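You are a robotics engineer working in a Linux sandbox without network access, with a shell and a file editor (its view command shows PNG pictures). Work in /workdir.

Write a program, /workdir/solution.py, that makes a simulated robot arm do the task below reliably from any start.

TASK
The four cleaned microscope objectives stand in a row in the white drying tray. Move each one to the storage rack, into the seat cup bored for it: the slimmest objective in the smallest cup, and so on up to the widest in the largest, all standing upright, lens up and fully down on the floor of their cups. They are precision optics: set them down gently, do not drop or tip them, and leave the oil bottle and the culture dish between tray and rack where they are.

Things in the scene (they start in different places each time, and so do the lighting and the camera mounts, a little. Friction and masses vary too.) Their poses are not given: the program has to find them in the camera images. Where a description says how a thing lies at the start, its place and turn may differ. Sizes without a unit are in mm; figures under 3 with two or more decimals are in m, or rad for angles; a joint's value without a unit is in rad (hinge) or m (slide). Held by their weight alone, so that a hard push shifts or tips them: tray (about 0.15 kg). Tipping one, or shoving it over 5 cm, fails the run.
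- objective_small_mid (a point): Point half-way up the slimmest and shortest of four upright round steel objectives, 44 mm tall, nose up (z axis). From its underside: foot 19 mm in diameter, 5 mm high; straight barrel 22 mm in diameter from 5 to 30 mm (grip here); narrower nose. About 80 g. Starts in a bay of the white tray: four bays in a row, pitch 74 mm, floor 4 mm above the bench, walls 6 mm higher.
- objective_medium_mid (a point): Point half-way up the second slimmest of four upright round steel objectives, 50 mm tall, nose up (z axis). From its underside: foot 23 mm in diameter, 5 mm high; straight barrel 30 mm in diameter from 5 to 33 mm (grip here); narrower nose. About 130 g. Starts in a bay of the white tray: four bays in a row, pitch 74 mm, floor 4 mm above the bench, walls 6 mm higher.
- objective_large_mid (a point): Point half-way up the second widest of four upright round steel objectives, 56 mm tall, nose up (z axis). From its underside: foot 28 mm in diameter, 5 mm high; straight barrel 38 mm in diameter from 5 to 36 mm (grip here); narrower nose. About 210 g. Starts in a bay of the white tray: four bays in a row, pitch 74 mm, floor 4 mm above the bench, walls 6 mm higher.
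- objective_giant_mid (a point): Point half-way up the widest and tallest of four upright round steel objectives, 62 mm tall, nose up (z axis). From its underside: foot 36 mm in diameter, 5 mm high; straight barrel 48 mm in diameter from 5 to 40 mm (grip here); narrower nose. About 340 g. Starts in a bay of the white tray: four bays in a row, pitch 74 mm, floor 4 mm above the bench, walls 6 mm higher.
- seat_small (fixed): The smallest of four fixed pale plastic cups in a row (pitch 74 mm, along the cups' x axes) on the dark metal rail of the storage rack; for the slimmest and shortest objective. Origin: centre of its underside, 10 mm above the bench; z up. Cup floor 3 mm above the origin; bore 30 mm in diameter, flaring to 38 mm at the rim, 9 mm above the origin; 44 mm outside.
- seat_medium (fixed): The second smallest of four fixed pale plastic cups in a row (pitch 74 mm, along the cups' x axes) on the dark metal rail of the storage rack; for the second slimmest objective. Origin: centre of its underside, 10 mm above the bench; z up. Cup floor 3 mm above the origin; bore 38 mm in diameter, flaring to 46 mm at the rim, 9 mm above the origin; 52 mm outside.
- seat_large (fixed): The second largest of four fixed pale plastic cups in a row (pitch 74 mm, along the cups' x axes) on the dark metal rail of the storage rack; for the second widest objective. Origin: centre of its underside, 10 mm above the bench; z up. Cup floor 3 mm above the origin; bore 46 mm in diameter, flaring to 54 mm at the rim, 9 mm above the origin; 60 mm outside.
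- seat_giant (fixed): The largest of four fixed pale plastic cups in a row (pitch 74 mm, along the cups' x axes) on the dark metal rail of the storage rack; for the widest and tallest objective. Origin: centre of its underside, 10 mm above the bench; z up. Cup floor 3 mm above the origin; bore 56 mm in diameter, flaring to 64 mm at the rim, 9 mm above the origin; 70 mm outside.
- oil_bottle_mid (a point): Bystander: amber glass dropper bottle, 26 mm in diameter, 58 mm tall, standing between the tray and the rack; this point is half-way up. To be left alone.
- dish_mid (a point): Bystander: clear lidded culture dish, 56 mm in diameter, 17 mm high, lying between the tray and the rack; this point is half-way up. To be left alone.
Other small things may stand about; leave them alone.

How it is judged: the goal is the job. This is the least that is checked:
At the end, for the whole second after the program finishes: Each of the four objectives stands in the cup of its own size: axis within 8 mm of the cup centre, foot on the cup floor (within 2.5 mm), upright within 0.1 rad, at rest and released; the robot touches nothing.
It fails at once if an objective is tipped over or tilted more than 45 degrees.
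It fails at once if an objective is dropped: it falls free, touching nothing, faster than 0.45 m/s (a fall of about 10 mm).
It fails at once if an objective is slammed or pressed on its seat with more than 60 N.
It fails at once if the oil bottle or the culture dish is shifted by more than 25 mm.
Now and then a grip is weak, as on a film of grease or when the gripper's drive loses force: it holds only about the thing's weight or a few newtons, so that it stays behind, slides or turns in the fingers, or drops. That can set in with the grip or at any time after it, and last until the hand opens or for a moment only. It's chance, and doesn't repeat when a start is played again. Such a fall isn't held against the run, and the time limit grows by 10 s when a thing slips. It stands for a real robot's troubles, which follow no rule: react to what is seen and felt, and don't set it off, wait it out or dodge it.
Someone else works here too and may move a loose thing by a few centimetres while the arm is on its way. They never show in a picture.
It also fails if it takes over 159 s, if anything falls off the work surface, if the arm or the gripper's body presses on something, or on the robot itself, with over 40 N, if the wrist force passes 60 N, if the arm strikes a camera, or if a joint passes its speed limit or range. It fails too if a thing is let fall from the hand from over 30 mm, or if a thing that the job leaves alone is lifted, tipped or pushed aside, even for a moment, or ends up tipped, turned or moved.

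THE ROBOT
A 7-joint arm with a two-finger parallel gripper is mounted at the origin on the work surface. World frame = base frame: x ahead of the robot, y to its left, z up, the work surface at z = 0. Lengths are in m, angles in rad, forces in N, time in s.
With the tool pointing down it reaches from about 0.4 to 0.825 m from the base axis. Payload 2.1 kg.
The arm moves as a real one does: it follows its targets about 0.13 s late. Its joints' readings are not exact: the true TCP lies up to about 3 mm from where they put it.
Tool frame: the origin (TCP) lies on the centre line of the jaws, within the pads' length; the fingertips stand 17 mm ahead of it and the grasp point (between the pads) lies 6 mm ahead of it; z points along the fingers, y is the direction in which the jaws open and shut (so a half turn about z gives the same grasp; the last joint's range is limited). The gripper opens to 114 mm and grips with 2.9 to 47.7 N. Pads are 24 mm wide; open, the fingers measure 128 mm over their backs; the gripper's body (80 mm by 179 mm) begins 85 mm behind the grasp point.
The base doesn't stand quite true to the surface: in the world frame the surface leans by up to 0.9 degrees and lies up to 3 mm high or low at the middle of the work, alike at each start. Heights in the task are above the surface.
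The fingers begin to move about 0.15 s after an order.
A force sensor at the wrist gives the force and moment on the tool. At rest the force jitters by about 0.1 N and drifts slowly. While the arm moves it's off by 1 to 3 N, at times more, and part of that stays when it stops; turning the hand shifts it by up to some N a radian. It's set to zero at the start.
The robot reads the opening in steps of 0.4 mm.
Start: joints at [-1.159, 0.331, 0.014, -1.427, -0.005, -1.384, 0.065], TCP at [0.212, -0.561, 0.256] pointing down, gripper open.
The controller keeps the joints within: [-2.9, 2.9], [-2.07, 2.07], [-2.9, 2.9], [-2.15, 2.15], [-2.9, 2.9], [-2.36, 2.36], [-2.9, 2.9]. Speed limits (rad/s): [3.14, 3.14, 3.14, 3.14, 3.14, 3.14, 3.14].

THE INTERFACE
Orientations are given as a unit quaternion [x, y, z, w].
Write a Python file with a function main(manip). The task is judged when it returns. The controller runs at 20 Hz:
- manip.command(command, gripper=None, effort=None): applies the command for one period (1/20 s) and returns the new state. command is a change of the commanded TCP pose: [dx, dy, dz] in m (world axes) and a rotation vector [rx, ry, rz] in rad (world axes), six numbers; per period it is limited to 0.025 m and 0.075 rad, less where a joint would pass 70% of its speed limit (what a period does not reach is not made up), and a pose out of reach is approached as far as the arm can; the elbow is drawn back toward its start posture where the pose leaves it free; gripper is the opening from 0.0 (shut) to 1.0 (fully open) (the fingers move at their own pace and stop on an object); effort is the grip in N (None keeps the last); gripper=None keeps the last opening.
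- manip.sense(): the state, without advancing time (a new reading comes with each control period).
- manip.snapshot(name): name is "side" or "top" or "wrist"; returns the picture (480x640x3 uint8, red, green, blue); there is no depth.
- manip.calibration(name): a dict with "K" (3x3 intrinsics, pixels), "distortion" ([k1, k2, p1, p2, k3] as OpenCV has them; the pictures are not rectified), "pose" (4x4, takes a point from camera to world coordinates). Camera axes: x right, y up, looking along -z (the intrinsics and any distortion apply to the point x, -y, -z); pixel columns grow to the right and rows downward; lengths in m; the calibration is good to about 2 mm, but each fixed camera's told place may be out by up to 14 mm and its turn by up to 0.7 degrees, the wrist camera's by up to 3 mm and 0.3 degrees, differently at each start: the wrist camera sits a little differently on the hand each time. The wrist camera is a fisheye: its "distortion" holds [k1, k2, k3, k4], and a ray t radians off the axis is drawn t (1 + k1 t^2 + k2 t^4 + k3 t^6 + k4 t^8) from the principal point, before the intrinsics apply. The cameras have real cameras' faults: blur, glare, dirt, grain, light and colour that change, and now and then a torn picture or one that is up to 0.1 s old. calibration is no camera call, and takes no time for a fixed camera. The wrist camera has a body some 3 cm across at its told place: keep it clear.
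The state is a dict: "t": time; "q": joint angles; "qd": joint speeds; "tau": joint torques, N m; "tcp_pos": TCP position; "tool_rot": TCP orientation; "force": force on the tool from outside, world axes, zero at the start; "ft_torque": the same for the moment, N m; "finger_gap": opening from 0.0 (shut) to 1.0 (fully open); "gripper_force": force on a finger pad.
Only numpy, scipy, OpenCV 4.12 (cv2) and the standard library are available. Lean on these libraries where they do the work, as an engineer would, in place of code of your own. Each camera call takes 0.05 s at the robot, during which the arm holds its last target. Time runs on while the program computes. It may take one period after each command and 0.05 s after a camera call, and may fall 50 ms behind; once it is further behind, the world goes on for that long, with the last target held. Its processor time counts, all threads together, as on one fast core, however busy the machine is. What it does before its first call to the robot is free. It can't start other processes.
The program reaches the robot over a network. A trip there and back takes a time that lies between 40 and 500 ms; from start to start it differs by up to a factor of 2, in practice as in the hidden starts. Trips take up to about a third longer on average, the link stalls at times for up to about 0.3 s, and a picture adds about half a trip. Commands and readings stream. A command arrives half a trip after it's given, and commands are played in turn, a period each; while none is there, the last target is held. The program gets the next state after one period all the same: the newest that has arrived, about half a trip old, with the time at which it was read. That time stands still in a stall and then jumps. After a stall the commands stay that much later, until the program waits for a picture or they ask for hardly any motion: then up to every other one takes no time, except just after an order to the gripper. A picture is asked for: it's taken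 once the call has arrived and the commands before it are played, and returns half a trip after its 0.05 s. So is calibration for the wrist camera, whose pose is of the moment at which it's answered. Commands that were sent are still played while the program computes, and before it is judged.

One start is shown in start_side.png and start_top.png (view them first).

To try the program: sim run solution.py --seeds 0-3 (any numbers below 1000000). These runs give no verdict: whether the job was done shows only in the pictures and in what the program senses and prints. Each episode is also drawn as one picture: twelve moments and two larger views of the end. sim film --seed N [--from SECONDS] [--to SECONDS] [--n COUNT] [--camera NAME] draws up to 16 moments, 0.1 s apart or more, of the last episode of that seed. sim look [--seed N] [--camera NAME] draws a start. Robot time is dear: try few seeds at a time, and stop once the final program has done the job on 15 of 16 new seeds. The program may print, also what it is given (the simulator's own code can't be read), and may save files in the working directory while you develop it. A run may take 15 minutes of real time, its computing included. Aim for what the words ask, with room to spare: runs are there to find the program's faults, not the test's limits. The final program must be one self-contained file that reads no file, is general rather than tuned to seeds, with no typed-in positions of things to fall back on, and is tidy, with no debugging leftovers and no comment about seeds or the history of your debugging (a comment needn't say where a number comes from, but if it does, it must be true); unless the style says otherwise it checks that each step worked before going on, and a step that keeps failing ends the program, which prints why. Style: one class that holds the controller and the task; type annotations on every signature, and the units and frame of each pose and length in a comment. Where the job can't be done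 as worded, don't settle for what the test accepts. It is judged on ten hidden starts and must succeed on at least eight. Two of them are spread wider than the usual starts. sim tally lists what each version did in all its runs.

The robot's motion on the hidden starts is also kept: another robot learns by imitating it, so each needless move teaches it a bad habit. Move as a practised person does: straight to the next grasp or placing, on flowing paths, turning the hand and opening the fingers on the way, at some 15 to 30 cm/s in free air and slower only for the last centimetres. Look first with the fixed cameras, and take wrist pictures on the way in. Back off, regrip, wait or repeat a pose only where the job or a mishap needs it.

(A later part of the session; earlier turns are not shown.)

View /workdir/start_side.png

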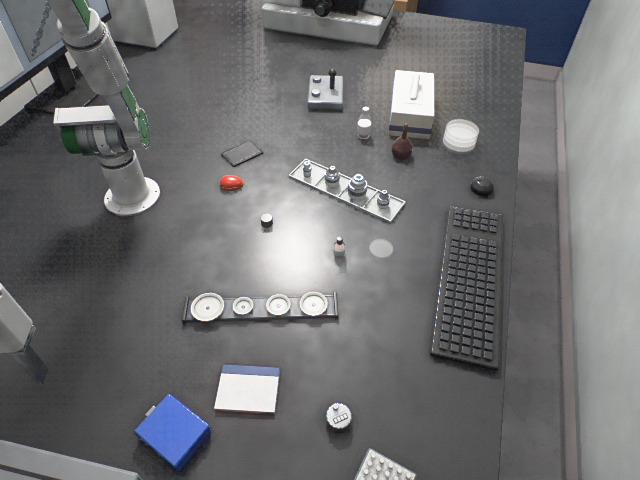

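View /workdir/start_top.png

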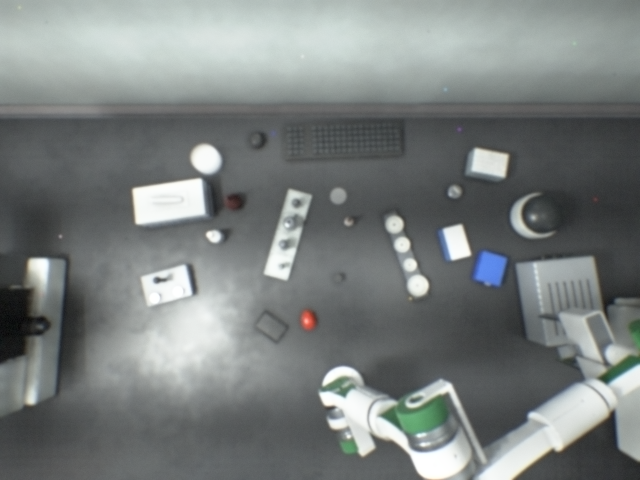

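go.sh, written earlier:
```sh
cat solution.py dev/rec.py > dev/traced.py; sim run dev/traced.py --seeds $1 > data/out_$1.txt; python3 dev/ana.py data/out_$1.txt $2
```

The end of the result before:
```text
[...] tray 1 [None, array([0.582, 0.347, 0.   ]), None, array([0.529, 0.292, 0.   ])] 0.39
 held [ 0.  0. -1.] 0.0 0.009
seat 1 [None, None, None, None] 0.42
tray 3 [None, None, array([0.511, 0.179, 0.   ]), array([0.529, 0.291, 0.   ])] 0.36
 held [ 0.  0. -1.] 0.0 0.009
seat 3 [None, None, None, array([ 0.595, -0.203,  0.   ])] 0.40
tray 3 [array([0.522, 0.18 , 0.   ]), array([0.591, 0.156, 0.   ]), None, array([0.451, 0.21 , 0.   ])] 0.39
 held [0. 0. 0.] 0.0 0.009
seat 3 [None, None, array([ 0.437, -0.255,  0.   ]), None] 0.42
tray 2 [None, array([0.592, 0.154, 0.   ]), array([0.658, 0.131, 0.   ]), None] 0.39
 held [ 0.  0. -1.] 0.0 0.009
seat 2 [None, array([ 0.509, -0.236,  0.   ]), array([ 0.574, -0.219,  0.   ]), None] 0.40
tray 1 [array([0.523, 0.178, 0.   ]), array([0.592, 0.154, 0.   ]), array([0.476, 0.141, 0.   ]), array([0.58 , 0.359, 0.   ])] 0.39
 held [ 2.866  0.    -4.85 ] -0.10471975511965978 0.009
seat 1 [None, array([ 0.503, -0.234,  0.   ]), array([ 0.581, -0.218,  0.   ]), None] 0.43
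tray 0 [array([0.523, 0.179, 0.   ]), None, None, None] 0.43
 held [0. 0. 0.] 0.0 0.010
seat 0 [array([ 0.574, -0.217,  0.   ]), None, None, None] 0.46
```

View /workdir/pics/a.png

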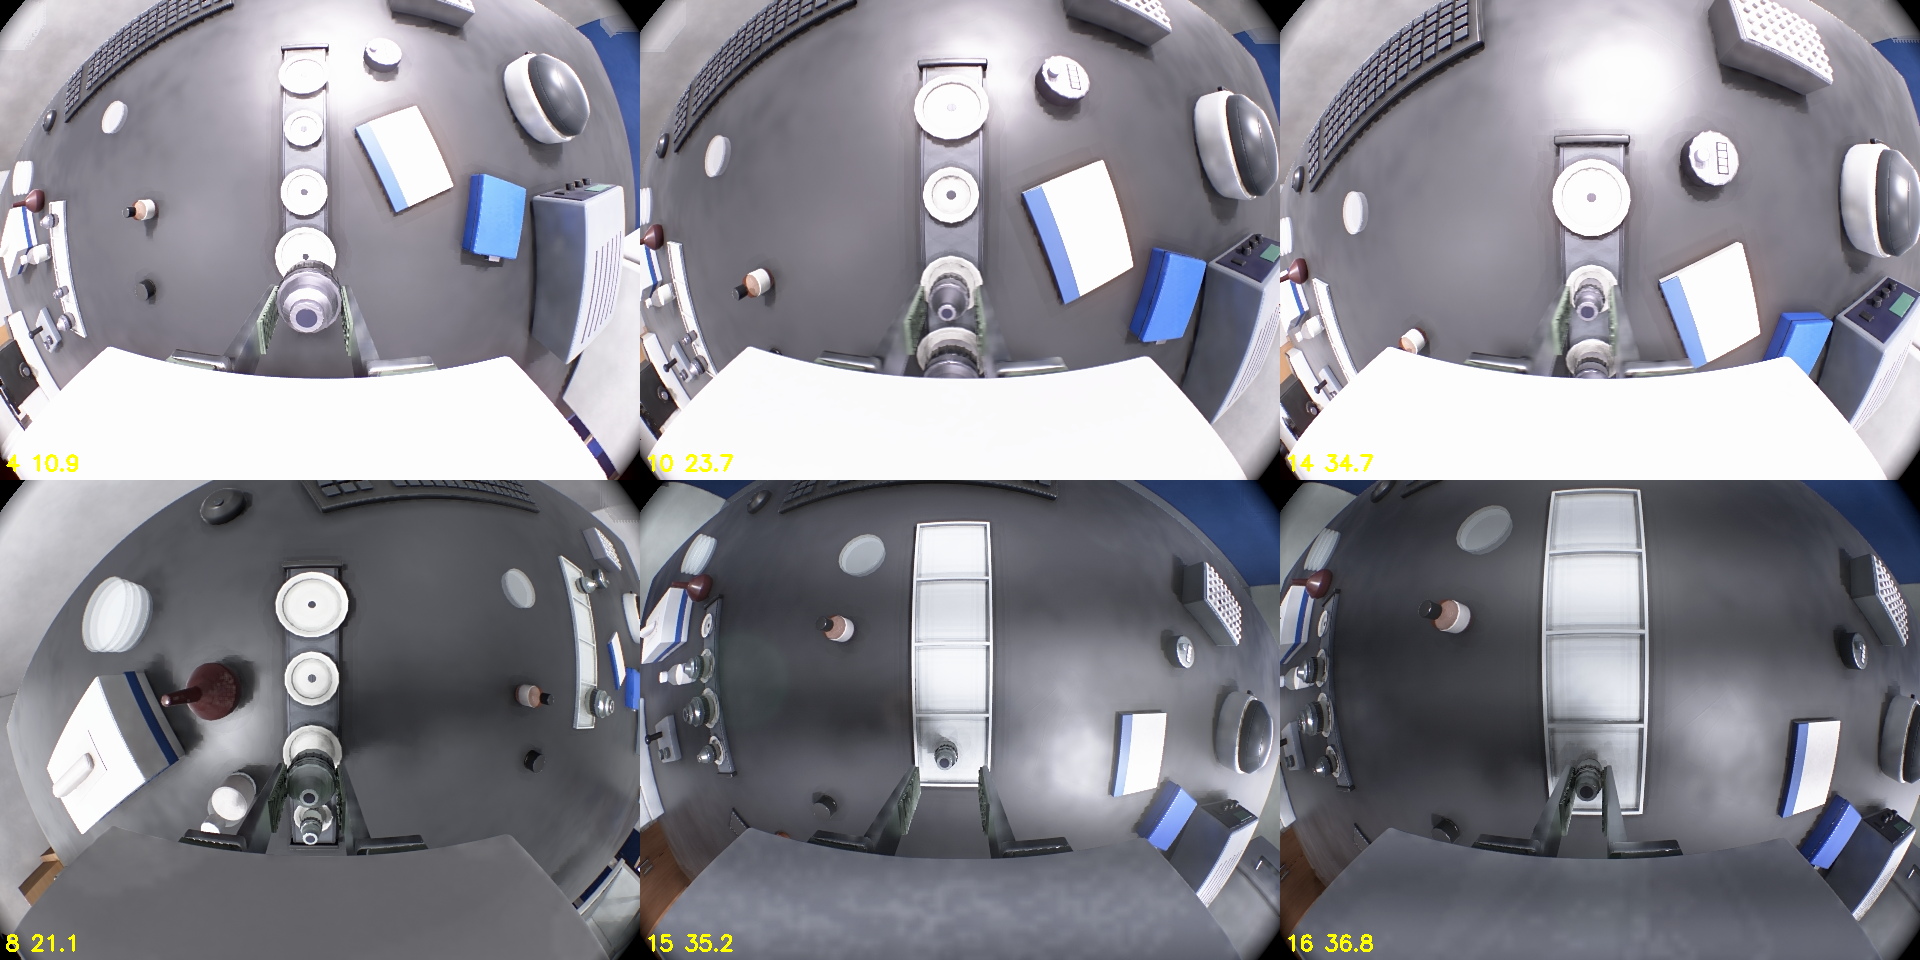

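```bash
cd /workdir; cat > dev/t3.py <<'E'
import sys;sys.path.insert(0,'.')
from solution import *
import pickle,re
from numpy import array
cv2.setNumThreads(1)
np.set_printoptions(precision=2,suppress=True,linewidth=200)
T=[];F=[]
for f in sys.argv[1:]:
    D=pickle.load(open(f'data/r_s{f}.pkl','rb'))
    class Fake:
        def sense(s):return D['pics'][0][2]
        def calibration(s,n):return D['cal'][n]
    m=ObjectiveMover(Fake())
    tr=[(float(t.split()[0]),t.split()[1],eval(t.split(None,2)[2])) for t in D['trace']]
    pos={x[0]:x[1][1] for t,n,x in tr if n=='approach'};rack,cups,_=[x for t,n,x in tr if n=='sight_rack'][-1]
    def view(t):
        i,pose=min(D['views'],key=lambda v:abs(D['pics'][v[0]][2]['t']-t));return make_view(D['pics'][i][1],{**D['cal']['wrist'],'pose':pose},m.clear)
    for t,n,x in tr:
        if n=='approach':k0=x[0]
        if n=='grasp':foot=x[1]/1e3
        if n=='stands_seated':pos[k0]=slot(rack,cups.index(k0),CUP_FLOOR)
        if n=='carry':
            v=view(t);hand=v['pose']@np.linalg.inv(m.mount);pivot=np.r_[foot[:2],-.01];hangs=pivot[2]-foot[2]+np.arange(0,.04,.001);S=[]
            for lean in np.radians(np.arange(-30,31,3)):
                tilt=Rotation.from_euler("y",lean).as_matrix();feet=pivot-hangs[:,None]*tilt[:,2]
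                S.append(support(v,objective_outline(k0,tilt.T@(m.mount[:3,3]-feet[0])),hand[:3,3]+feet@hand[:3,:3].T,hand[:3,:3]@tilt))
            S=np.array(S);print(f,k0,'%.2f'%S[10,0],S.max(1)[3:15])
        if n in('approach','carry'):
            v=view(t);c=np.r_[v['pose'][:2,3],0]
            for k in range(4):
                finds=[find_objective(v,k,tile,.03) for tile in grid(c,(.12,.18),.06).reshape(-1,3)]
                for near,_ in sorted(finds,key=lambda f:-f[1])[:4]:
                    fo,p,s=identify(v,near,.012)
                    if fo!=k:continue
                    o=objective_outline(k,v['pose'][:3,3]-p);r=[k,s,support(v,o[:28],p)[0],support(v,o[28:48],p)[0],support(v,o[48:],p)[0]]
                    if n=='carry' and np.linalg.norm(project(v,p+(0,0,.05))-project(v,hand[:3,3]))<35:continue
                    (T if np.linalg.norm((p-pos[k])[:2])<.015 else F).append(r)
T=np.array(T);F=np.array(F);print(len(T));print(T[np.argsort(T[:,1])][:14]);print(T.min(0));print(F[np.argsort(-F[:,1])][:14]);G=F[F[:,2]>.8];print(G[np.argsort(-G[:,1])][:8])
E
OPENBLAS_NUM_THREADS=1 python3 dev/t3.py 6 13 16 23
```

```text
6 1 0.88 [0.37 0.34 0.34 0.42 0.57 0.78 0.89 0.88 0.44 0.4  0.4  0.37]
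6 0 0.80 [0.38 0.42 0.45 0.44 0.51 0.62 0.74 0.8  0.64 0.31 0.35 0.34]
6 3 0.95 [0.35 0.44 0.57 0.7  0.78 0.89 0.95 0.95 0.54 0.5  0.36 0.35]
6 2 0.80 [0.36 0.38 0.43 0.57 0.73 0.76 0.76 0.8  0.38 0.38 0.42 0.31]
13 0 0.62 [0.49 0.47 0.41 0.42 0.46 0.54 0.6  0.62 0.37 0.32 0.23 0.26]
13 2 0.47 [0.45 0.46 0.5  0.59 0.66 0.63 0.53 0.47 0.21 0.28 0.33 0.36]
13 1 0.64 [0.41 0.43 0.43 0.44 0.56 0.69 0.69 0.64 0.3  0.27 0.29 0.27]
13 3 0.86 [0.37 0.48 0.61 0.66 0.7  0.79 0.9  0.89 0.54 0.44 0.39 0.29]
16 1 0.70 [0.29 0.31 0.29 0.36 0.47 0.65 0.71 0.7  0.33 0.25 0.23 0.27]
16 3 0.85 [0.37 0.49 0.57 0.61 0.63 0.68 0.75 0.85 0.55 0.52 0.4  0.27]
16 2 0.74 [0.32 0.34 0.45 0.53 0.64 0.69 0.7  0.74 0.4  0.5  0.47 0.32]
16 0 0.49 [0.4  0.41 0.42 0.38 0.37 0.38 0.45 0.49 0.35 0.26 0.36 0.35]
23 3 0.80 [0.34 0.43 0.53 0.62 0.68 0.75 0.78 0.8  0.5  0.36 0.39 0.26]
23 1 0.76 [0.4  0.44 0.48 0.53 0.63 0.75 0.82 0.76 0.45 0.38 0.38 0.34]
23 0 0.69 [0.51 0.53 0.52 0.52 0.55 0.59 0.65 0.69 0.55 0.38 0.4  0.44]
23 2 0.81 [0.34 0.4  0.5  0.63 0.75 0.81 0.8  0.81 0.46 0.41 0.46 0.33]
40
[[ 3.    0.52  0.    0.43  0.54]
 [ 2.    0.53  0.    0.01  0.64]
 [ 0.    0.58  0.92  1.1   0.38]
 [ 3.    0.64  0.85  0.88  0.47]
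 [ 1.    0.69  1.2   0.98  0.37]
 [ 1.    0.69  1.18  0.89  0.41]
 [ 2.    0.7   0.   -0.    0.86]
 [ 3.    0.71  1.43  0.75  0.39]
 [ 3.    0.71 -0.03  0.52  0.76]
 [ 2.    0.78  1.23  0.91  0.54]
 [ 3.    0.8   1.47  0.7   0.53]
 [ 1.    0.8   0.99  1.2   0.6 ]
 [ 0.    0.81  1.01  0.79  0.74]
 [ 2.    0.82  1.17  1.24  0.53]]
[ 0.    0.52 -0.03 -0.    0.37]
[[ 2.    0.93  1.    0.04  1.26]
 [ 3.    0.82  0.12  0.01  1.57]
 [ 2.    0.79  1.31  0.02  0.81]
 [ 1.    0.77  1.46  0.    0.68]
 [ 1.    0.74  1.56  0.01  0.56]
 [ 2.    0.73  1.03  0.02  0.85]
 [ 2.    0.71  0.98  0.02  0.84]
 [ 2.    0.67  0.98  0.    0.76]
 [ 2.    0.64  0.   -0.    0.77]
 [ 3.    0.62 -0.11  0.33  1.04]
 [ 3.    0.6   0.25  0.27  0.94]
 [ 2.    0.6   1.17 -0.08  0.55]
 [ 3.    0.6   0.16 -0.09  0.7 ]
 [ 0.    0.57  0.   -0.    0.8 ]]
[[ 2.    0.93  1.    0.04  1.26]
 [ 2.    0.79  1.31  0.02  0.81]
 [ 1.    0.77  1.46  0.    0.68]
 [ 1.    0.74  1.56  0.01  0.56]
 [ 2.    0.73  1.03  0.02  0.85]
 [ 2.    0.71  0.98  0.02  0.84]
 [ 2.    0.67  0.98  0.    0.76]
 [ 2.    0.6   1.17 -0.08  0.55]]
```

```bash
cd /workdir; cat > dev/ed.py <<'E'
s=open('solution.py').read()
def rep(a,b):
    global s
    assert s.count(a)==1,(s.count(a),a)
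    s=s.replace(a,b)
def between(a,b,new):
    global s
    i=s.index(a);j=s.index(b,i);s=s[:i]+new+s[j:]
def save(): open('solution.py','w').write(s)
E
PYTHONPATH=dev python3 - <<'E'
from ed import *
rep('''def scan(''','''def shows_lens(view: View, size: int, foot: Array) -> bool:
    """Whether lens and tip both show above a foot (m, world), as they don't on a cup or a bottle."""
    lens, tip = (support(view, ring(radius, (0, 0, HEIGHT[size]), polarity, 24), foot)[0]
                 for radius, polarity in ((LENS_RADIUS[size], -1), (TIP_RADIUS[size], 0)))
    return lens > 0.7 and tip > 0.35


def scan(''')
rep("[:6]:","[:8]:")
rep("score > OBJECTIVE_SEEN + 0.05:","score > OBJECTIVE_SEEN and shows_lens(view, size, foot):")
rep("np.arange(0, 0.04, 0.001)","np.arange(-0.001, 0.04, 0.001)")
rep("(0.1 if lean == 0","(0.15 if lean == 0")
rep('''            hand = self.reading()
            held = attitude(hand).inv().apply((seen if score > OBJECTIVE_SEEN else foot) - hand[:3])
''','''            held = (self.mount @ np.linalg.inv(view["pose"]) @ np.r_[seen if score > OBJECTIVE_SEEN else foot, 1])[:3]
''')
rep('''    def sight_rack(self, view: View) -> None:
        """Update the rack's place from a wrist picture, and on first sight the order of its cups."""''','''    def sight_rack(self, view: View, least: float) -> None:
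        """Update the rack's place from a wrist picture. First sight takes least support, and checks the order."""''')
rep('''            rack, score = find_rack(view, self.rack[:3], (0.035, 0.035), yaws, 0.003)
            cups = ORDERS[cup_votes(view, rack).argmax()].tolist()
        if score > (ROW_SEEN + ROW_SURE) / 2:''','''            other, _ = find_rack(view, self.rack[:3], (0.035, 0.035), yaws, 0.003)
            order = ORDERS[cup_votes(view, other).argmax()].tolist()
            cups, rack, score = best([(cups, rack, score), (order, *fit_row(view, rack_outline(order), other))])
        if score > least:''')
rep('''        for _ in range(MAX_TRIES):
            goal = self''','''        for least in np.linspace(ROW_SURE, ROW_SEEN, MAX_TRIES):
            goal = self''')
rep("self.sight_rack(view)","self.sight_rack(view, least)")
rep('''    def touch_down(self, floor: Pose) -> bool:
        """Lower the hand to about floor, the last part creeping, until its load is borne; whether it was."""''','''    def touch_down(self, floor: Pose, depth: float) -> bool:
        """Lower the hand, creeping from just above floor to depth (m) below it; whether its load was borne."""''')
rep("(floor - 0.006 * UP, 0.012)","(floor - depth * UP, 0.012)")
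rep("self.touch_down(floor)","self.touch_down(floor, 0.007 - self.foot[2] - GRIP_HEIGHT[size])  # fingertips clear the rim")
between("    def stands_seated(","    def transfer(",'''    def stands_seated(self, size: int, slipped: bool) -> bool:
        """Whether the wrist camera shows the objective upright in its cup, which may be empty if it slipped."""
        for _ in range(2):
            view = self.look()
            foot, score = find_objective(view, size, self.cup_floor(size), 0.012)
            if score > OBJECTIVE_SEEN and self.in_cup(size, foot) and (not slipped or shows_lens(view, size, foot)):
                return True
        return False

''')
rep('''    def hunt(''','''    def in_cup(self, size: int, foot: Array) -> bool:
        """Whether a foot (m, world) is in the middle of the objective's own cup."""
        return np.linalg.norm(foot - self.cup_floor(size)) < SEAT_TOLERANCE

    def hunt(''')
rep('''        if foot is None or not self.grasp(size, foot):
''','''        if foot is not None and self.in_cup(size, foot):
            return True
        if foot is None or not self.grasp(size, foot):
''')
rep('''        if self.hand_empty():
            print(''','''        slipped = self.hand_empty()
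        if slipped:
            print(''')
rep("self.stands_seated(size):","self.stands_seated(size, slipped):")
rep('''                miss = seen - self.cup_floor(size)
                if score > OBJECTIVE_SEEN and np.linalg.norm(miss) > SEAT_TOLERANCE:''','''                if score > OBJECTIVE_SEEN and not self.in_cup(size, seen):''')
rep("apply(miss)","apply(seen - self.cup_floor(size))")
rep("= 0.7, 1.2, 0.5 ","= 0.7, 1.2, 0.45 ")
save()
E
sed -i 's/t0+.7/t0+.9/' dev/ana.py; sh dev/go.sh 100-103
```

View /workdir/pics/a.png

```text
seed 100: ran (44.98 s, 0.92 s of it while the program computed)
  : {'wrist_N': 10.43, 'joint_speed': 0.27}
  printed:
    All four objectives stand in their cups.
    seat [' (True, ([-0.4,  0.8,  0. ]), 0.79)', ' (True, ([-1.1,  0.4,  0. ]), 0.89)', ' (True, ([-0.4,  0.4,  0. ]), 0.89)', ' (True, ([0.7, 0. , 0. ]), 0.95)']
seed 101: ran (45.74 s, 0.88 s of it while the program computed)
  : {'wrist_N': 12.39, 'joint_speed': 0.26}
  printed:
    All four objectives stand in their cups.
    seat [' (True, ([-0.7,  1.9,  0. ]), 0.89)', ' (True, ([-0.7,  0.7,  0. ]), 0.87)', ' (True, ([-0.4,  0.4,  0. ]), 0.86)', ' (True, ([-0.4,  0.4,  0. ]), 0.8)']
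seed 102: ran (47.62 s, 0.88 s of it while the program computed)
  : {'wrist_N': 18.23, 'joint_speed': 0.29}
  printed:
    All four objectives stand in their cups.
   weak 2 ['19.2:6N/22mm/z31', '19.2:6N/22mm/z35']
    seat [' (True, ([-0.8,  0. ,  0. ]), 0.8)', ' (True, ([0. , 0.8, 0. ]), 0.63)', ' (True, ([-0.4,  0.4,  0. ]), 0.68)', ' (True, ([-0.4,  0.4,  0. ]), 0.64)']
seed 103: ran (40.83 s, 0.86 s of it while the program computed)
  : {'wrist_N': 13.76, 'joint_speed': 0.38}
  printed:
    All four objectives stand in their cups.
4 run
    seat [' (True, ([-0.8,  1.5,  0. ]), 0.93)', ' (True, ([1.1, 0.4, 0. ]), 1.01)', ' (True, ([0.4, 0.4, 0. ]), 0.89)', ' (True, ([-0.4,  0.7,  0. ]), 0.88)']
```

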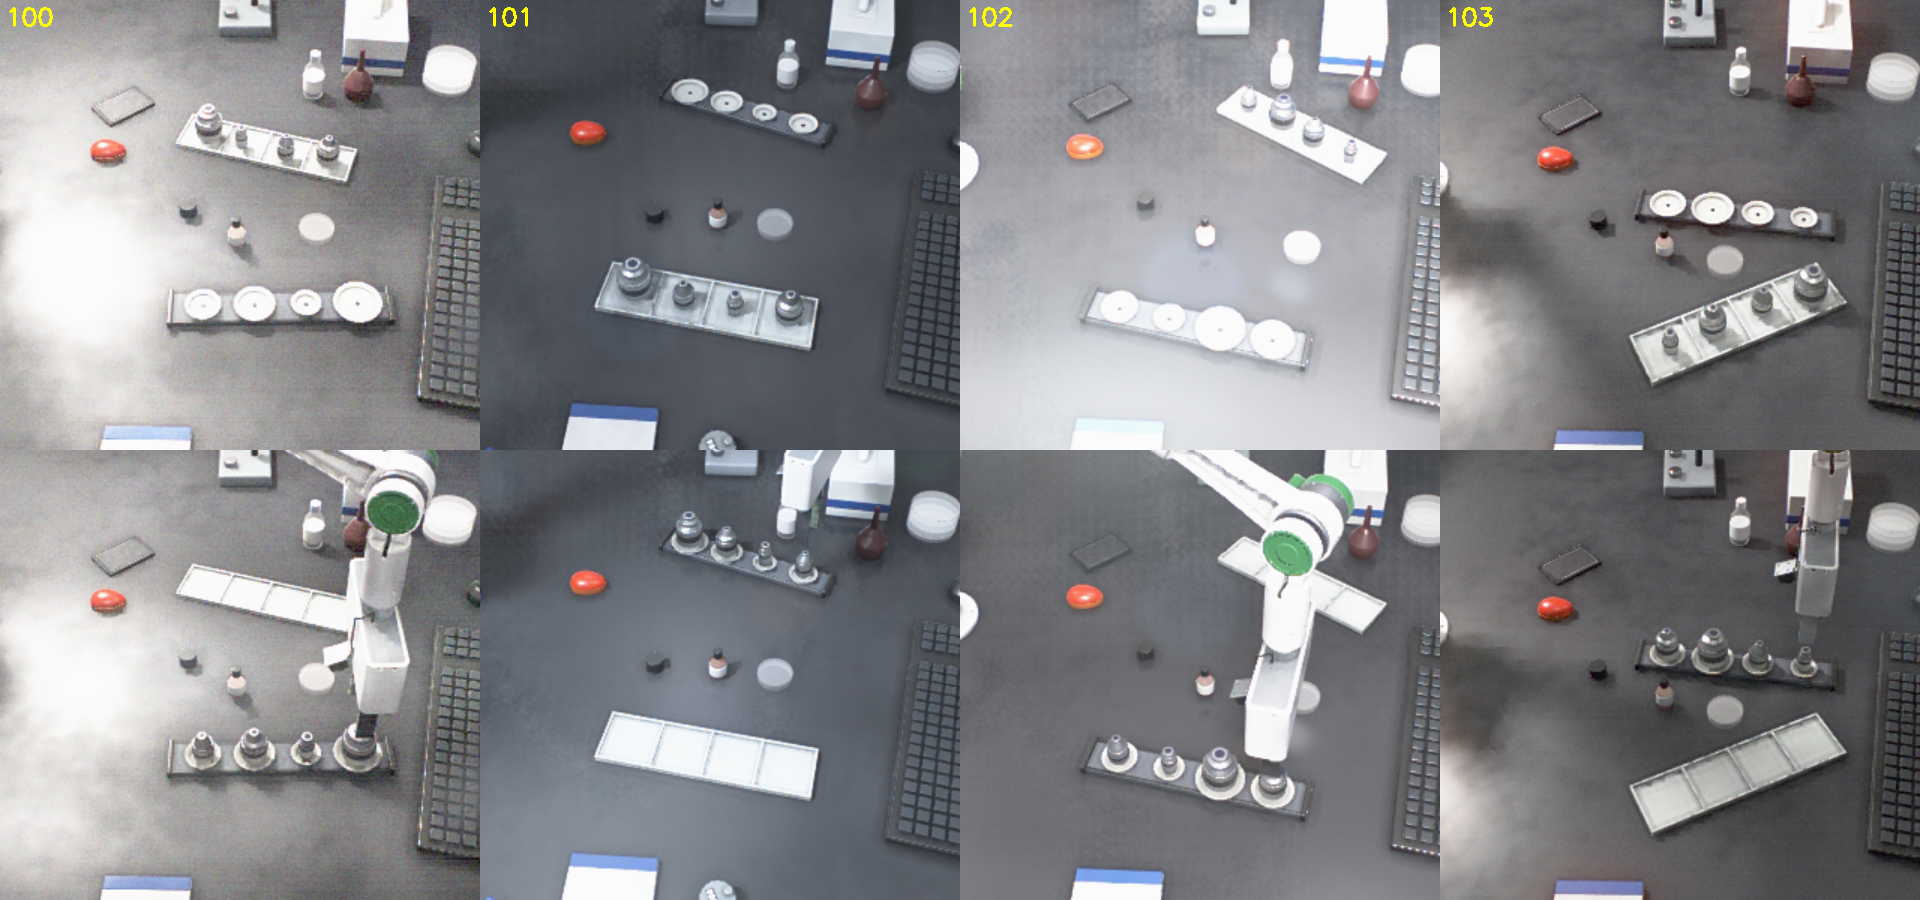

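```bash
cd /workdir; python3 dev/ana.py data/out_100-103.txt v | grep -A32 'seed 102'; python3 dev/ana.py data/out_100-103.txt v | grep -E 'touch|sight_tray'; python3 dev/con.py 102;  python3 dev/show.py s102:6,7,8
```

View /workdir/pics/a.png

```text
seed 102: ran (47.62 s, 0.88 s of it while the program computed)
  : {'wrist_N': 18.23, 'joint_speed': 0.29}
  printed:
    All four objectives stand in their cups.
   weak 2 ['19.2:6N/22mm/z31', '19.2:6N/22mm/z35']
       0.0 survey (([ 0.5837,  0.2475,  0.    , -0.3691]), [1, 3, 2, 0], ([ 0.5339, -0.1852,  0.    ,  0.0458]), [1, 0, 3, 2])
       5.2 sight_tray (([ 0.5783,  0.2685, -0.0054, -0.3639]), 1.58)
       5.2 approach (1, (1, ([ 0.4749,  0.305 , -0.0014]), 1.010228045284748))
       7.4 grasp (True, ([  5.5,  -0. , -31.7]), 29.7, 0.71)
      10.8 sight_rack (([ 0.5287, -0.179 , -0.0027,  0.0549]), [1, 0, 3, 2], 1.57)
      10.8 carry (True, ([  5.5,  -0. , -30.7]), 29.7, 0)
      12.7 touch_down (True, ([0.1, 0.2, 2.6]))
      13.4 stands_seated (True, ([-0.8,  0. ,  0. ]), 0.8)
      17.0 sight_tray (([ 0.5787,  0.2675, -0.0072, -0.367 ]), 1.12)
      17.0 approach (0, (0, ([ 0.677 ,  0.2224, -0.0032]), 0.8841479731989759))
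      18.8 grasp (True, ([ -0.5,  -0.2, -32. ]), 21.7, 0.69)
      22.4 sight_rack (([ 0.5285, -0.1792, -0.0024,  0.0542]), [1, 0, 3, 2], 1.23)
      22.4 carry (True, ([ -0.5,  -0.2, -38. ]), 21.3, 0)
      23.7 touch_down (True, ([-0.2,  0.4, -0.2]))
      24.1 stands_seated (True, ([0. , 0.8, 0. ]), 0.63)
      27.6 sight_tray (([ 0.5778,  0.269 , -0.0054, -0.3632]), 1.66)
      27.6 approach (3, (3, ([ 0.5444,  0.283 , -0.0014]), 0.993667087916817))
      29.3 grasp (True, ([  1.6,  -0.1, -36.8]), 47.9, 0.84)
      32.8 sight_rack (([ 0.5285, -0.1792, -0.0024,  0.0542]), [1, 0, 3, 2], 1.06)
      32.8 carry (True, ([  1.6,  -0.1, -36.8]), 47.9, 0)
      34.2 touch_down (True, ([-0. ,  0.2,  0.9]))
      34.6 stands_seated (True, ([-0.4,  0.4,  0. ]), 0.68)
      37.9 sight_tray (([ 0.5781,  0.2678, -0.006 , -0.3637]), 1.65)
      37.9 approach (2, (2, ([ 0.6082,  0.2476, -0.002 ]), 0.9949438548646867))
      39.6 grasp (True, ([  1. ,  -0.2, -35.1]), 37.7, 0.69)
      43.1 sight_rack (([ 0.5285, -0.1792, -0.0024,  0.0542]), [1, 0, 3, 2], 0.72)
      43.1 carry (True, ([  1. ,  -0.2, -35.1]), 37.7, 0)
      44.6 touch_down (True, ([-0.2,  0.2, -0.1]))
       4.9 sight_tray (([ 0.487 ,  0.2053, -0.0013, -0.0385]), 1.46)
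      11.9 touch_down (True, ([0.6, 0.9, 2. ]))
      15.4 sight_tray (([ 0.4876,  0.2056, -0.0018, -0.0391]), 1.61)
      21.5 touch_down (True, ([0. , 0.2, 1.7]))
      24.9 sight_tray (([ 0.4864,  0.2055, -0.0014, -0.0402]), 1.14)
      31.4 touch_down (True, ([-0. ,  0.2,  0.8]))
      35.0 sight_tray (([ 0.4863,  0.2051, -0.0012, -0.0403]), 1.64)
      41.7 touch_down (True, ([-0.1,  0.2,  0.4]))
       3.6 sight_tray (([ 0.5376, -0.155 ,  0.0028,  0.1089]), 1.6)
      11.0 touch_down (True, ([0. , 1.7, 2. ]))
      15.0 sight_tray (([ 0.5392, -0.1567,  0.001 ,  0.1094]), 1.56)
      21.6 touch_down (True, ([0. , 0.8, 1.2]))
      25.4 sight_tray (([ 0.5385, -0.156 ,  0.0012,  0.1072]), 1.27)
      32.2 touch_down (True, ([-0.2,  0.5, -0.3]))
      36.1 sight_tray (([ 0.5379, -0.1557,  0.0019,  0.1094]), 1.52)
      42.7 touch_down (True, ([-0.1,  0.5, -0.3]))
       5.2 sight_tray (([ 0.5783,  0.2685, -0.0054, -0.3639]), 1.58)
      12.7 touch_down (True, ([0.1, 0.2, 2.6]))
      17.0 sight_tray (([ 0.5787,  0.2675, -0.0072, -0.367 ]), 1.12)
      23.7 touch_down (True, ([-0.2,  0.4, -0.2]))
      27.6 sight_tray (([ 0.5778,  0.269 , -0.0054, -0.3632]), 1.66)
      34.2 touch_down (True, ([-0. ,  0.2,  0.9]))
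      37.9 sight_tray (([ 0.5781,  0.2678, -0.006 , -0.3637]), 1.65)
      44.6 touch_down (True, ([-0.2,  0.2, -0.1]))
       4.1 sight_tray (([ 0.6141, -0.1273,  0.002 ,  0.7134]), 1.55)
      10.6 touch_down (True, ([0.7, 1.4, 2.3]))
      13.7 sight_tray (([ 0.615 , -0.1301, -0.0009,  0.7089]), 1.65)
      19.5 touch_down (True, ([0.2, 0.3, 1.4]))
      22.8 sight_tray (([ 0.6147, -0.13  , -0.0011,  0.7079]), 1.55)
      28.5 touch_down (True, ([ 0.5,  0.3, -0.1]))
      31.6 sight_tray (([ 0.6136, -0.1305,  0.    ,  0.708 ]), 1.55)
      37.8 touch_down (True, ([-0.4,  0.9, -0.5]))
102 z [22.9 22.  20.8 18.1 15.2 11.1  8.1  5.7  4.2  2.8  2.   1.4  0.8  0.2  0.1  0.1  0.  -0.  -0.1 -0.1 -0.1 -0.  -0.  -0.9]
102 F [-2.6 -1.8 -1.  -1.1 -1.1 -2.1 -2.2 -1.7 -2.  -1.6 -1.8 -1.2 -1.7 -1.2  4.5  7.1 10.6 13.5 17.2 19.5 17.9 12.5 11.4 -1.8]
102 z [13.8 10.8  8.5  7.   5.8  4.9  4.1  3.6  3.   2.5  1.9  1.2  0.6  0.2  0.1  0.   0.  -0.  -0.  -0.  -0.2 -0.9 -1.  -1.1]
102 F [-1.  -1.1 -1.5 -1.6 -1.4 -0.5 -1.  -0.8 -1.1 -0.5 -0.8 -0.4 -0.8  1.6  3.3  5.7  7.7  7.9  8.2  8.3  1.3 -0.1  0.2 -0.1]
102 z [13.7 11.3  8.9  6.9  5.5  4.5  3.8  3.1  2.6  2.   1.5  0.8  0.3  0.1  0.   0.   0.  -0.  -0.  -0.  -0.7 -0.9 -1.1 -1.2]
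102 F [-3.2 -2.7 -2.7 -2.9 -2.9 -2.9 -2.8 -3.  -3.2 -2.9 -3.  -3.2 -3.5 -0.5  1.7  4.   5.3  5.8  6.   6.  -0.2  0.5  0.3 -0.1]
102 z [12.4  9.8  7.8  6.4  5.3  4.6  3.9  3.5  2.9  2.3  1.6  1.   0.4  0.   0.  -0.   0.  -0.  -0.  -0.  -0.6 -1.1 -1.1 -1.1]
102 F [-2.8 -3.2 -3.1 -2.  -1.8 -1.6 -1.8 -1.7 -1.7 -1.8 -1.7 -1.7 -2.   0.9  1.4  3.1  4.7  4.5  4.7  4.8 -0.1 -0.1 -0.   0. ]
```

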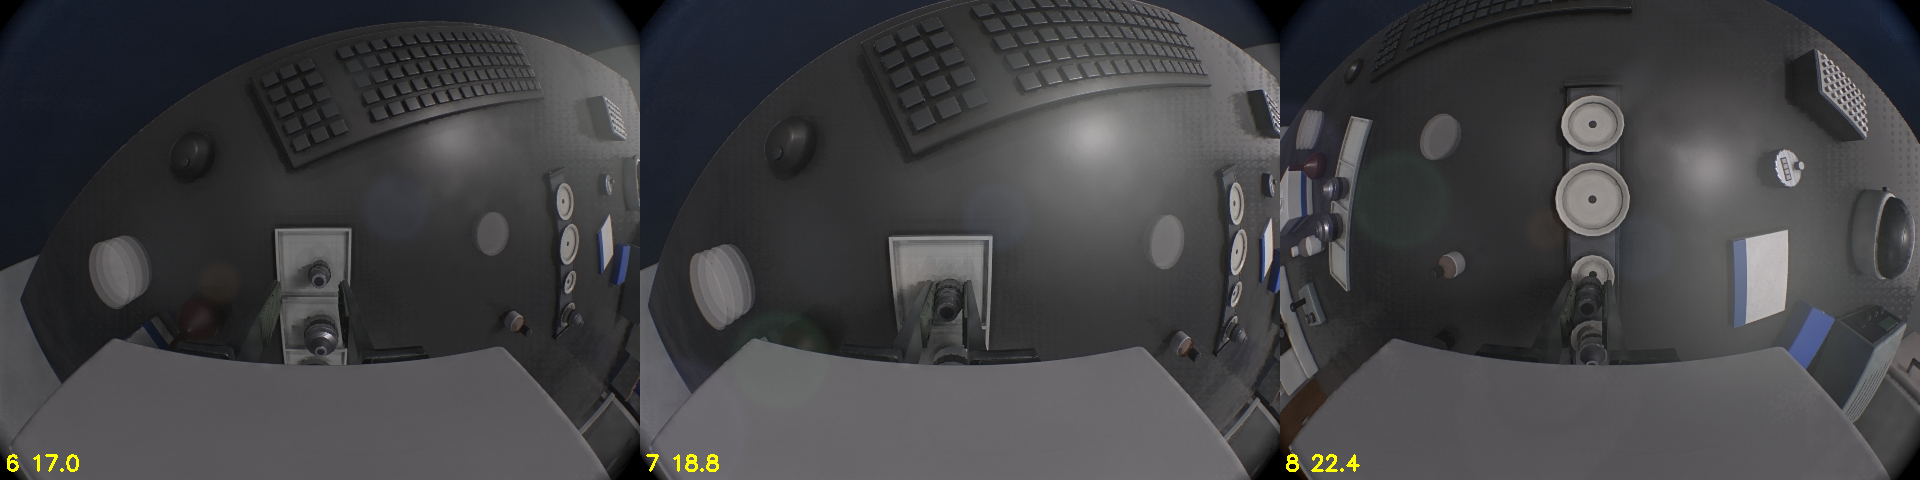

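```bash
cd /workdir; cat > dev/t4.py <<'E'
import sys;sys.path.insert(0,'.')
from solution import *
import pickle
from numpy import array
np.set_printoptions(precision=1,suppress=True,linewidth=200)
for f in sys.argv[1:]:
    D=pickle.load(open(f'data/r_s{f}.pkl','rb'));L=D['log']
    tr=[(float(t.split()[0]),t.split()[1],eval(t.split(None,2)[2])) for t in D['trace']]
    T=np.array([l[2]['t'] for l in L]);C=np.cumsum([l[0][:3] for l in L],0)+D['pics'][0][2]['tcp_pos']
    yaw=[x for t,n,x in tr if n=='sight_tray'][0][0][3];R=turn(-yaw)
    foot=[x for t,n,x in tr if n=='approach'][0][1][1];held=[x for t,n,x in tr if n=='grasp'][0][1]
    print(f,'held',held,'foot-tcp',R@(foot-D['pics'][3][2]['tcp_pos'])*1e3,'bias',*[R@(p[2]['tcp_pos']-C[T<=p[2]['t']][-1])*1e3 for p in D['pics'][2:9]])
P=np.array([l[2]['tcp_pos'] for l in L]);u,i=np.unique(T,return_index=True);P=P[i];v=np.linalg.norm(np.gradient(P,u,axis=0),axis=1)
im=np.full((500,1800,3),255,'u1')
for y in(.1,.2,.3):cv2.line(im,(0,int(480-y*1400)),(1800,int(480-y*1400)),(200,200,200))
for t in range(25):cv2.line(im,(t*75,470),(t*75,490),(0,0,0))
for y,c in((v,(0,0,255)),(P[:,2],(255,0,0))):cv2.polylines(im,[np.c_[u*75,480-y*1400].astype('i4')],False,c,1)
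cv2.imwrite('pics/a.png',im)
E
python3 dev/t4.py 6 13 16 23 101 102 103 100
```

View /workdir/pics/a.png

```text
6 held [  3.8  -2.3 -31.8] foot-tcp [  2.4  -3.8 -31.8] bias [-2.5 -2.4  4.9] [-4.9  1.4  3.7] [-1.6 -0.6  5.3] [-2.  -0.8  4. ] [-1.9 -1.8  5.2] [-2.8 -0.7  4.6] [-2.1 -0.6  4.7]
13 held [ -0.   -2.4 -31.4] foot-tcp [  0.5  -4.2 -31.4] bias [-2.3 -6.   4.7] [-2.8 -1.9  4. ] [-0.8 -3.   4.6] [-2.6 -3.3  3.5] [-1.4 -1.4  4.8] [-1.8 -1.5  4. ] [-1.2 -2.6  5. ]
16 held [ -2.   -0.6 -32.2] foot-tcp [ -0.8  -2.4 -32.3] bias [-5.  -4.1  4.7] [-4.3 -1.8  3.9] [-2.4 -1.6  4.6] [-2.1 -1.1  4.9] [-3.7 -1.6  3.7] [-1.8 -0.6  4.8] [-2.4 -0.9  3.9]
23 held [  3.   -1.  -35.8] foot-tcp [  3.   -1.4 -35.8] bias [-0.8 -3.1  4.9] [-3.8 -1.7  3.7] [-0.9 -1.6  5.6] [-1.4 -1.9  4.7] [-0.1 -3.   5.3] [-1.7 -2.   4.8] [-1.5 -1.6  4.8]
101 held [  0.5  -0.8 -36.5] foot-tcp [ -0.   -1.4 -36.5] bias [-3.5 -2.3  4.5] [-3.5 -0.9  4. ] [-1.1 -4.1  4.7] [-3.  -1.6  4.1] [-1.7 -0.9  5. ] [-2.3 -1.2  4.1] [-2.  -1.9  4.8]
102 held [  5.5  -0.  -31.7] foot-tcp [  3.6  -1.3 -31.8] bias [-0.3 -3.2  4.9] [-3.9 -1.9  3.7] [-0.8 -1.6  5.6] [-1.8 -2.1  4. ] [-0.8 -2.2  5.4] [-0.9 -2.5  4.9] [-1.  -1.5  5. ]
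103 held [ -4.8  -1.9 -34.7] foot-tcp [ -2.6  -0.4 -34.7] bias [-6.4 -0.1  4.7] [-3.8  0.2  4.4] [-2.6 -0.3  5.9] [-2.7  0.6  4.4] [-1.5  0.6  5.4] [-2.7  0.3  4.9] [-2.6 -0.1  5.2]
100 held [  4.1  -0.  -31.8] foot-tcp [  2.4   0.  -31.8] bias [-1.6 -3.1  4.8] [-4.  -3.2  3.7] [-1.9 -1.3  5.5] [-1.5 -1.4  3.9] [-1.1 -2.7  5.2] [-2.6 -1.8  4.7] [-1.8 -1.1  5. ]
```

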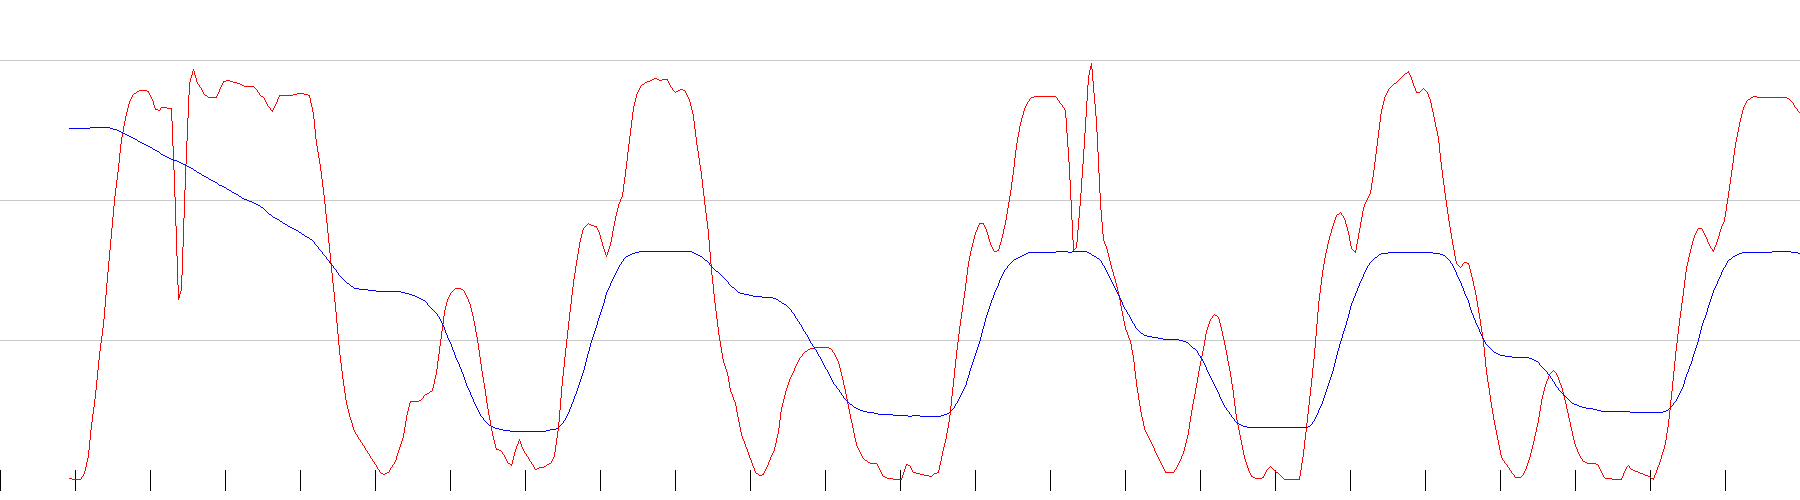

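```bash
cd /workdir; PYTHONPATH=dev python3 - <<'E'
from ed import *
rep("self.glide(legs, 0.5):","self.glide(legs, 0.7 if aside else 0.5):")
save()
import pickle,numpy as np
D=pickle.load(open('data/r_s100.pkl','rb'));c=D['cal']['side'];print(D['trace'][0])
for u in ((307,252),(361,242),(275,232),(328,189)):
    p=np.linalg.inv(c['K'])@[*u,1];d=c['pose'][:3,:3]@(p*[1,-1,-1]);o=c['pose'][:3,3];print(o-d*o[2]/d[2])
E
cat > dev/stage.py <<'E'

_n={'grasp':0,'carry':0,'approach':0}
_g,_c,_a=ObjectiveMover.grasp,ObjectiveMover.carry,ObjectiveMover.approach
def _approach(s,size):
    _n['approach']+=1
    if _n['approach']==1:
        print('STAGE wrong bay and cup order');i=s.bays.index(size);j=i-1 if i else 1;s.bays[i],s.bays[j]=s.bays[j],s.bays[i];s.cups[1],s.cups[2]=s.cups[2],s.cups[1]
    if size==s.cups[3] and 'moved' not in _n:
        _n['moved']=1;print('STAGE tray moved');s.tray=s.tray+(.03,-.03,0,.12)
    return _a(s,size)
def _carry(s,size):
    _n['carry']+=1;k=_n['carry']
    def leave():
        s.release();s.hold(4);s.glide([(s.target+.07*UP,.2)],.4);s.hold(3);s.move_fingers(0,s.hand_empty)
    if k==1: print('STAGE stays behind');leave()
    if k==3:
        print('STAGE left on bench');f=over(SPOT,s.target[2]-.004,s.target[3]);s.travel(f+.07*UP);s.touch_down(f,.007);leave()
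        s.travel(over((SPOT[0]+.01,SPOT[1]-.11),TRAVEL_Z,s.target[3]))
    if k==5:
        print('STAGE turned in the fingers');s.release();s.hold(4);p=s.target.copy();p[4]=LEAN;p[2]+=.002;s.glide([(p,.05)],.5);s.hold(6);s.move_fingers(0,s.grip_firm);s.hold(2)
    return _c(s,size)
ObjectiveMover.carry,ObjectiveMover.approach=_carry,_approach
E
```

```text
  0.0 survey (array([ 0.4849,  0.181 ,  0.    , -0.0498]), [3, 0, 1, 2], array([ 0.5914, -0.1328, -0.    ,  0.2884]), [1, 2, 0, 3])
[ 4.95274516e-01 -2.99960117e-02 -1.11022302e-16]
[6.10022166e-01 3.29182783e-02 1.11022302e-16]
[0.40232546 0.00933585 0.        ]
[4.86901854e-01 1.88712000e-01 1.11022302e-16]
```

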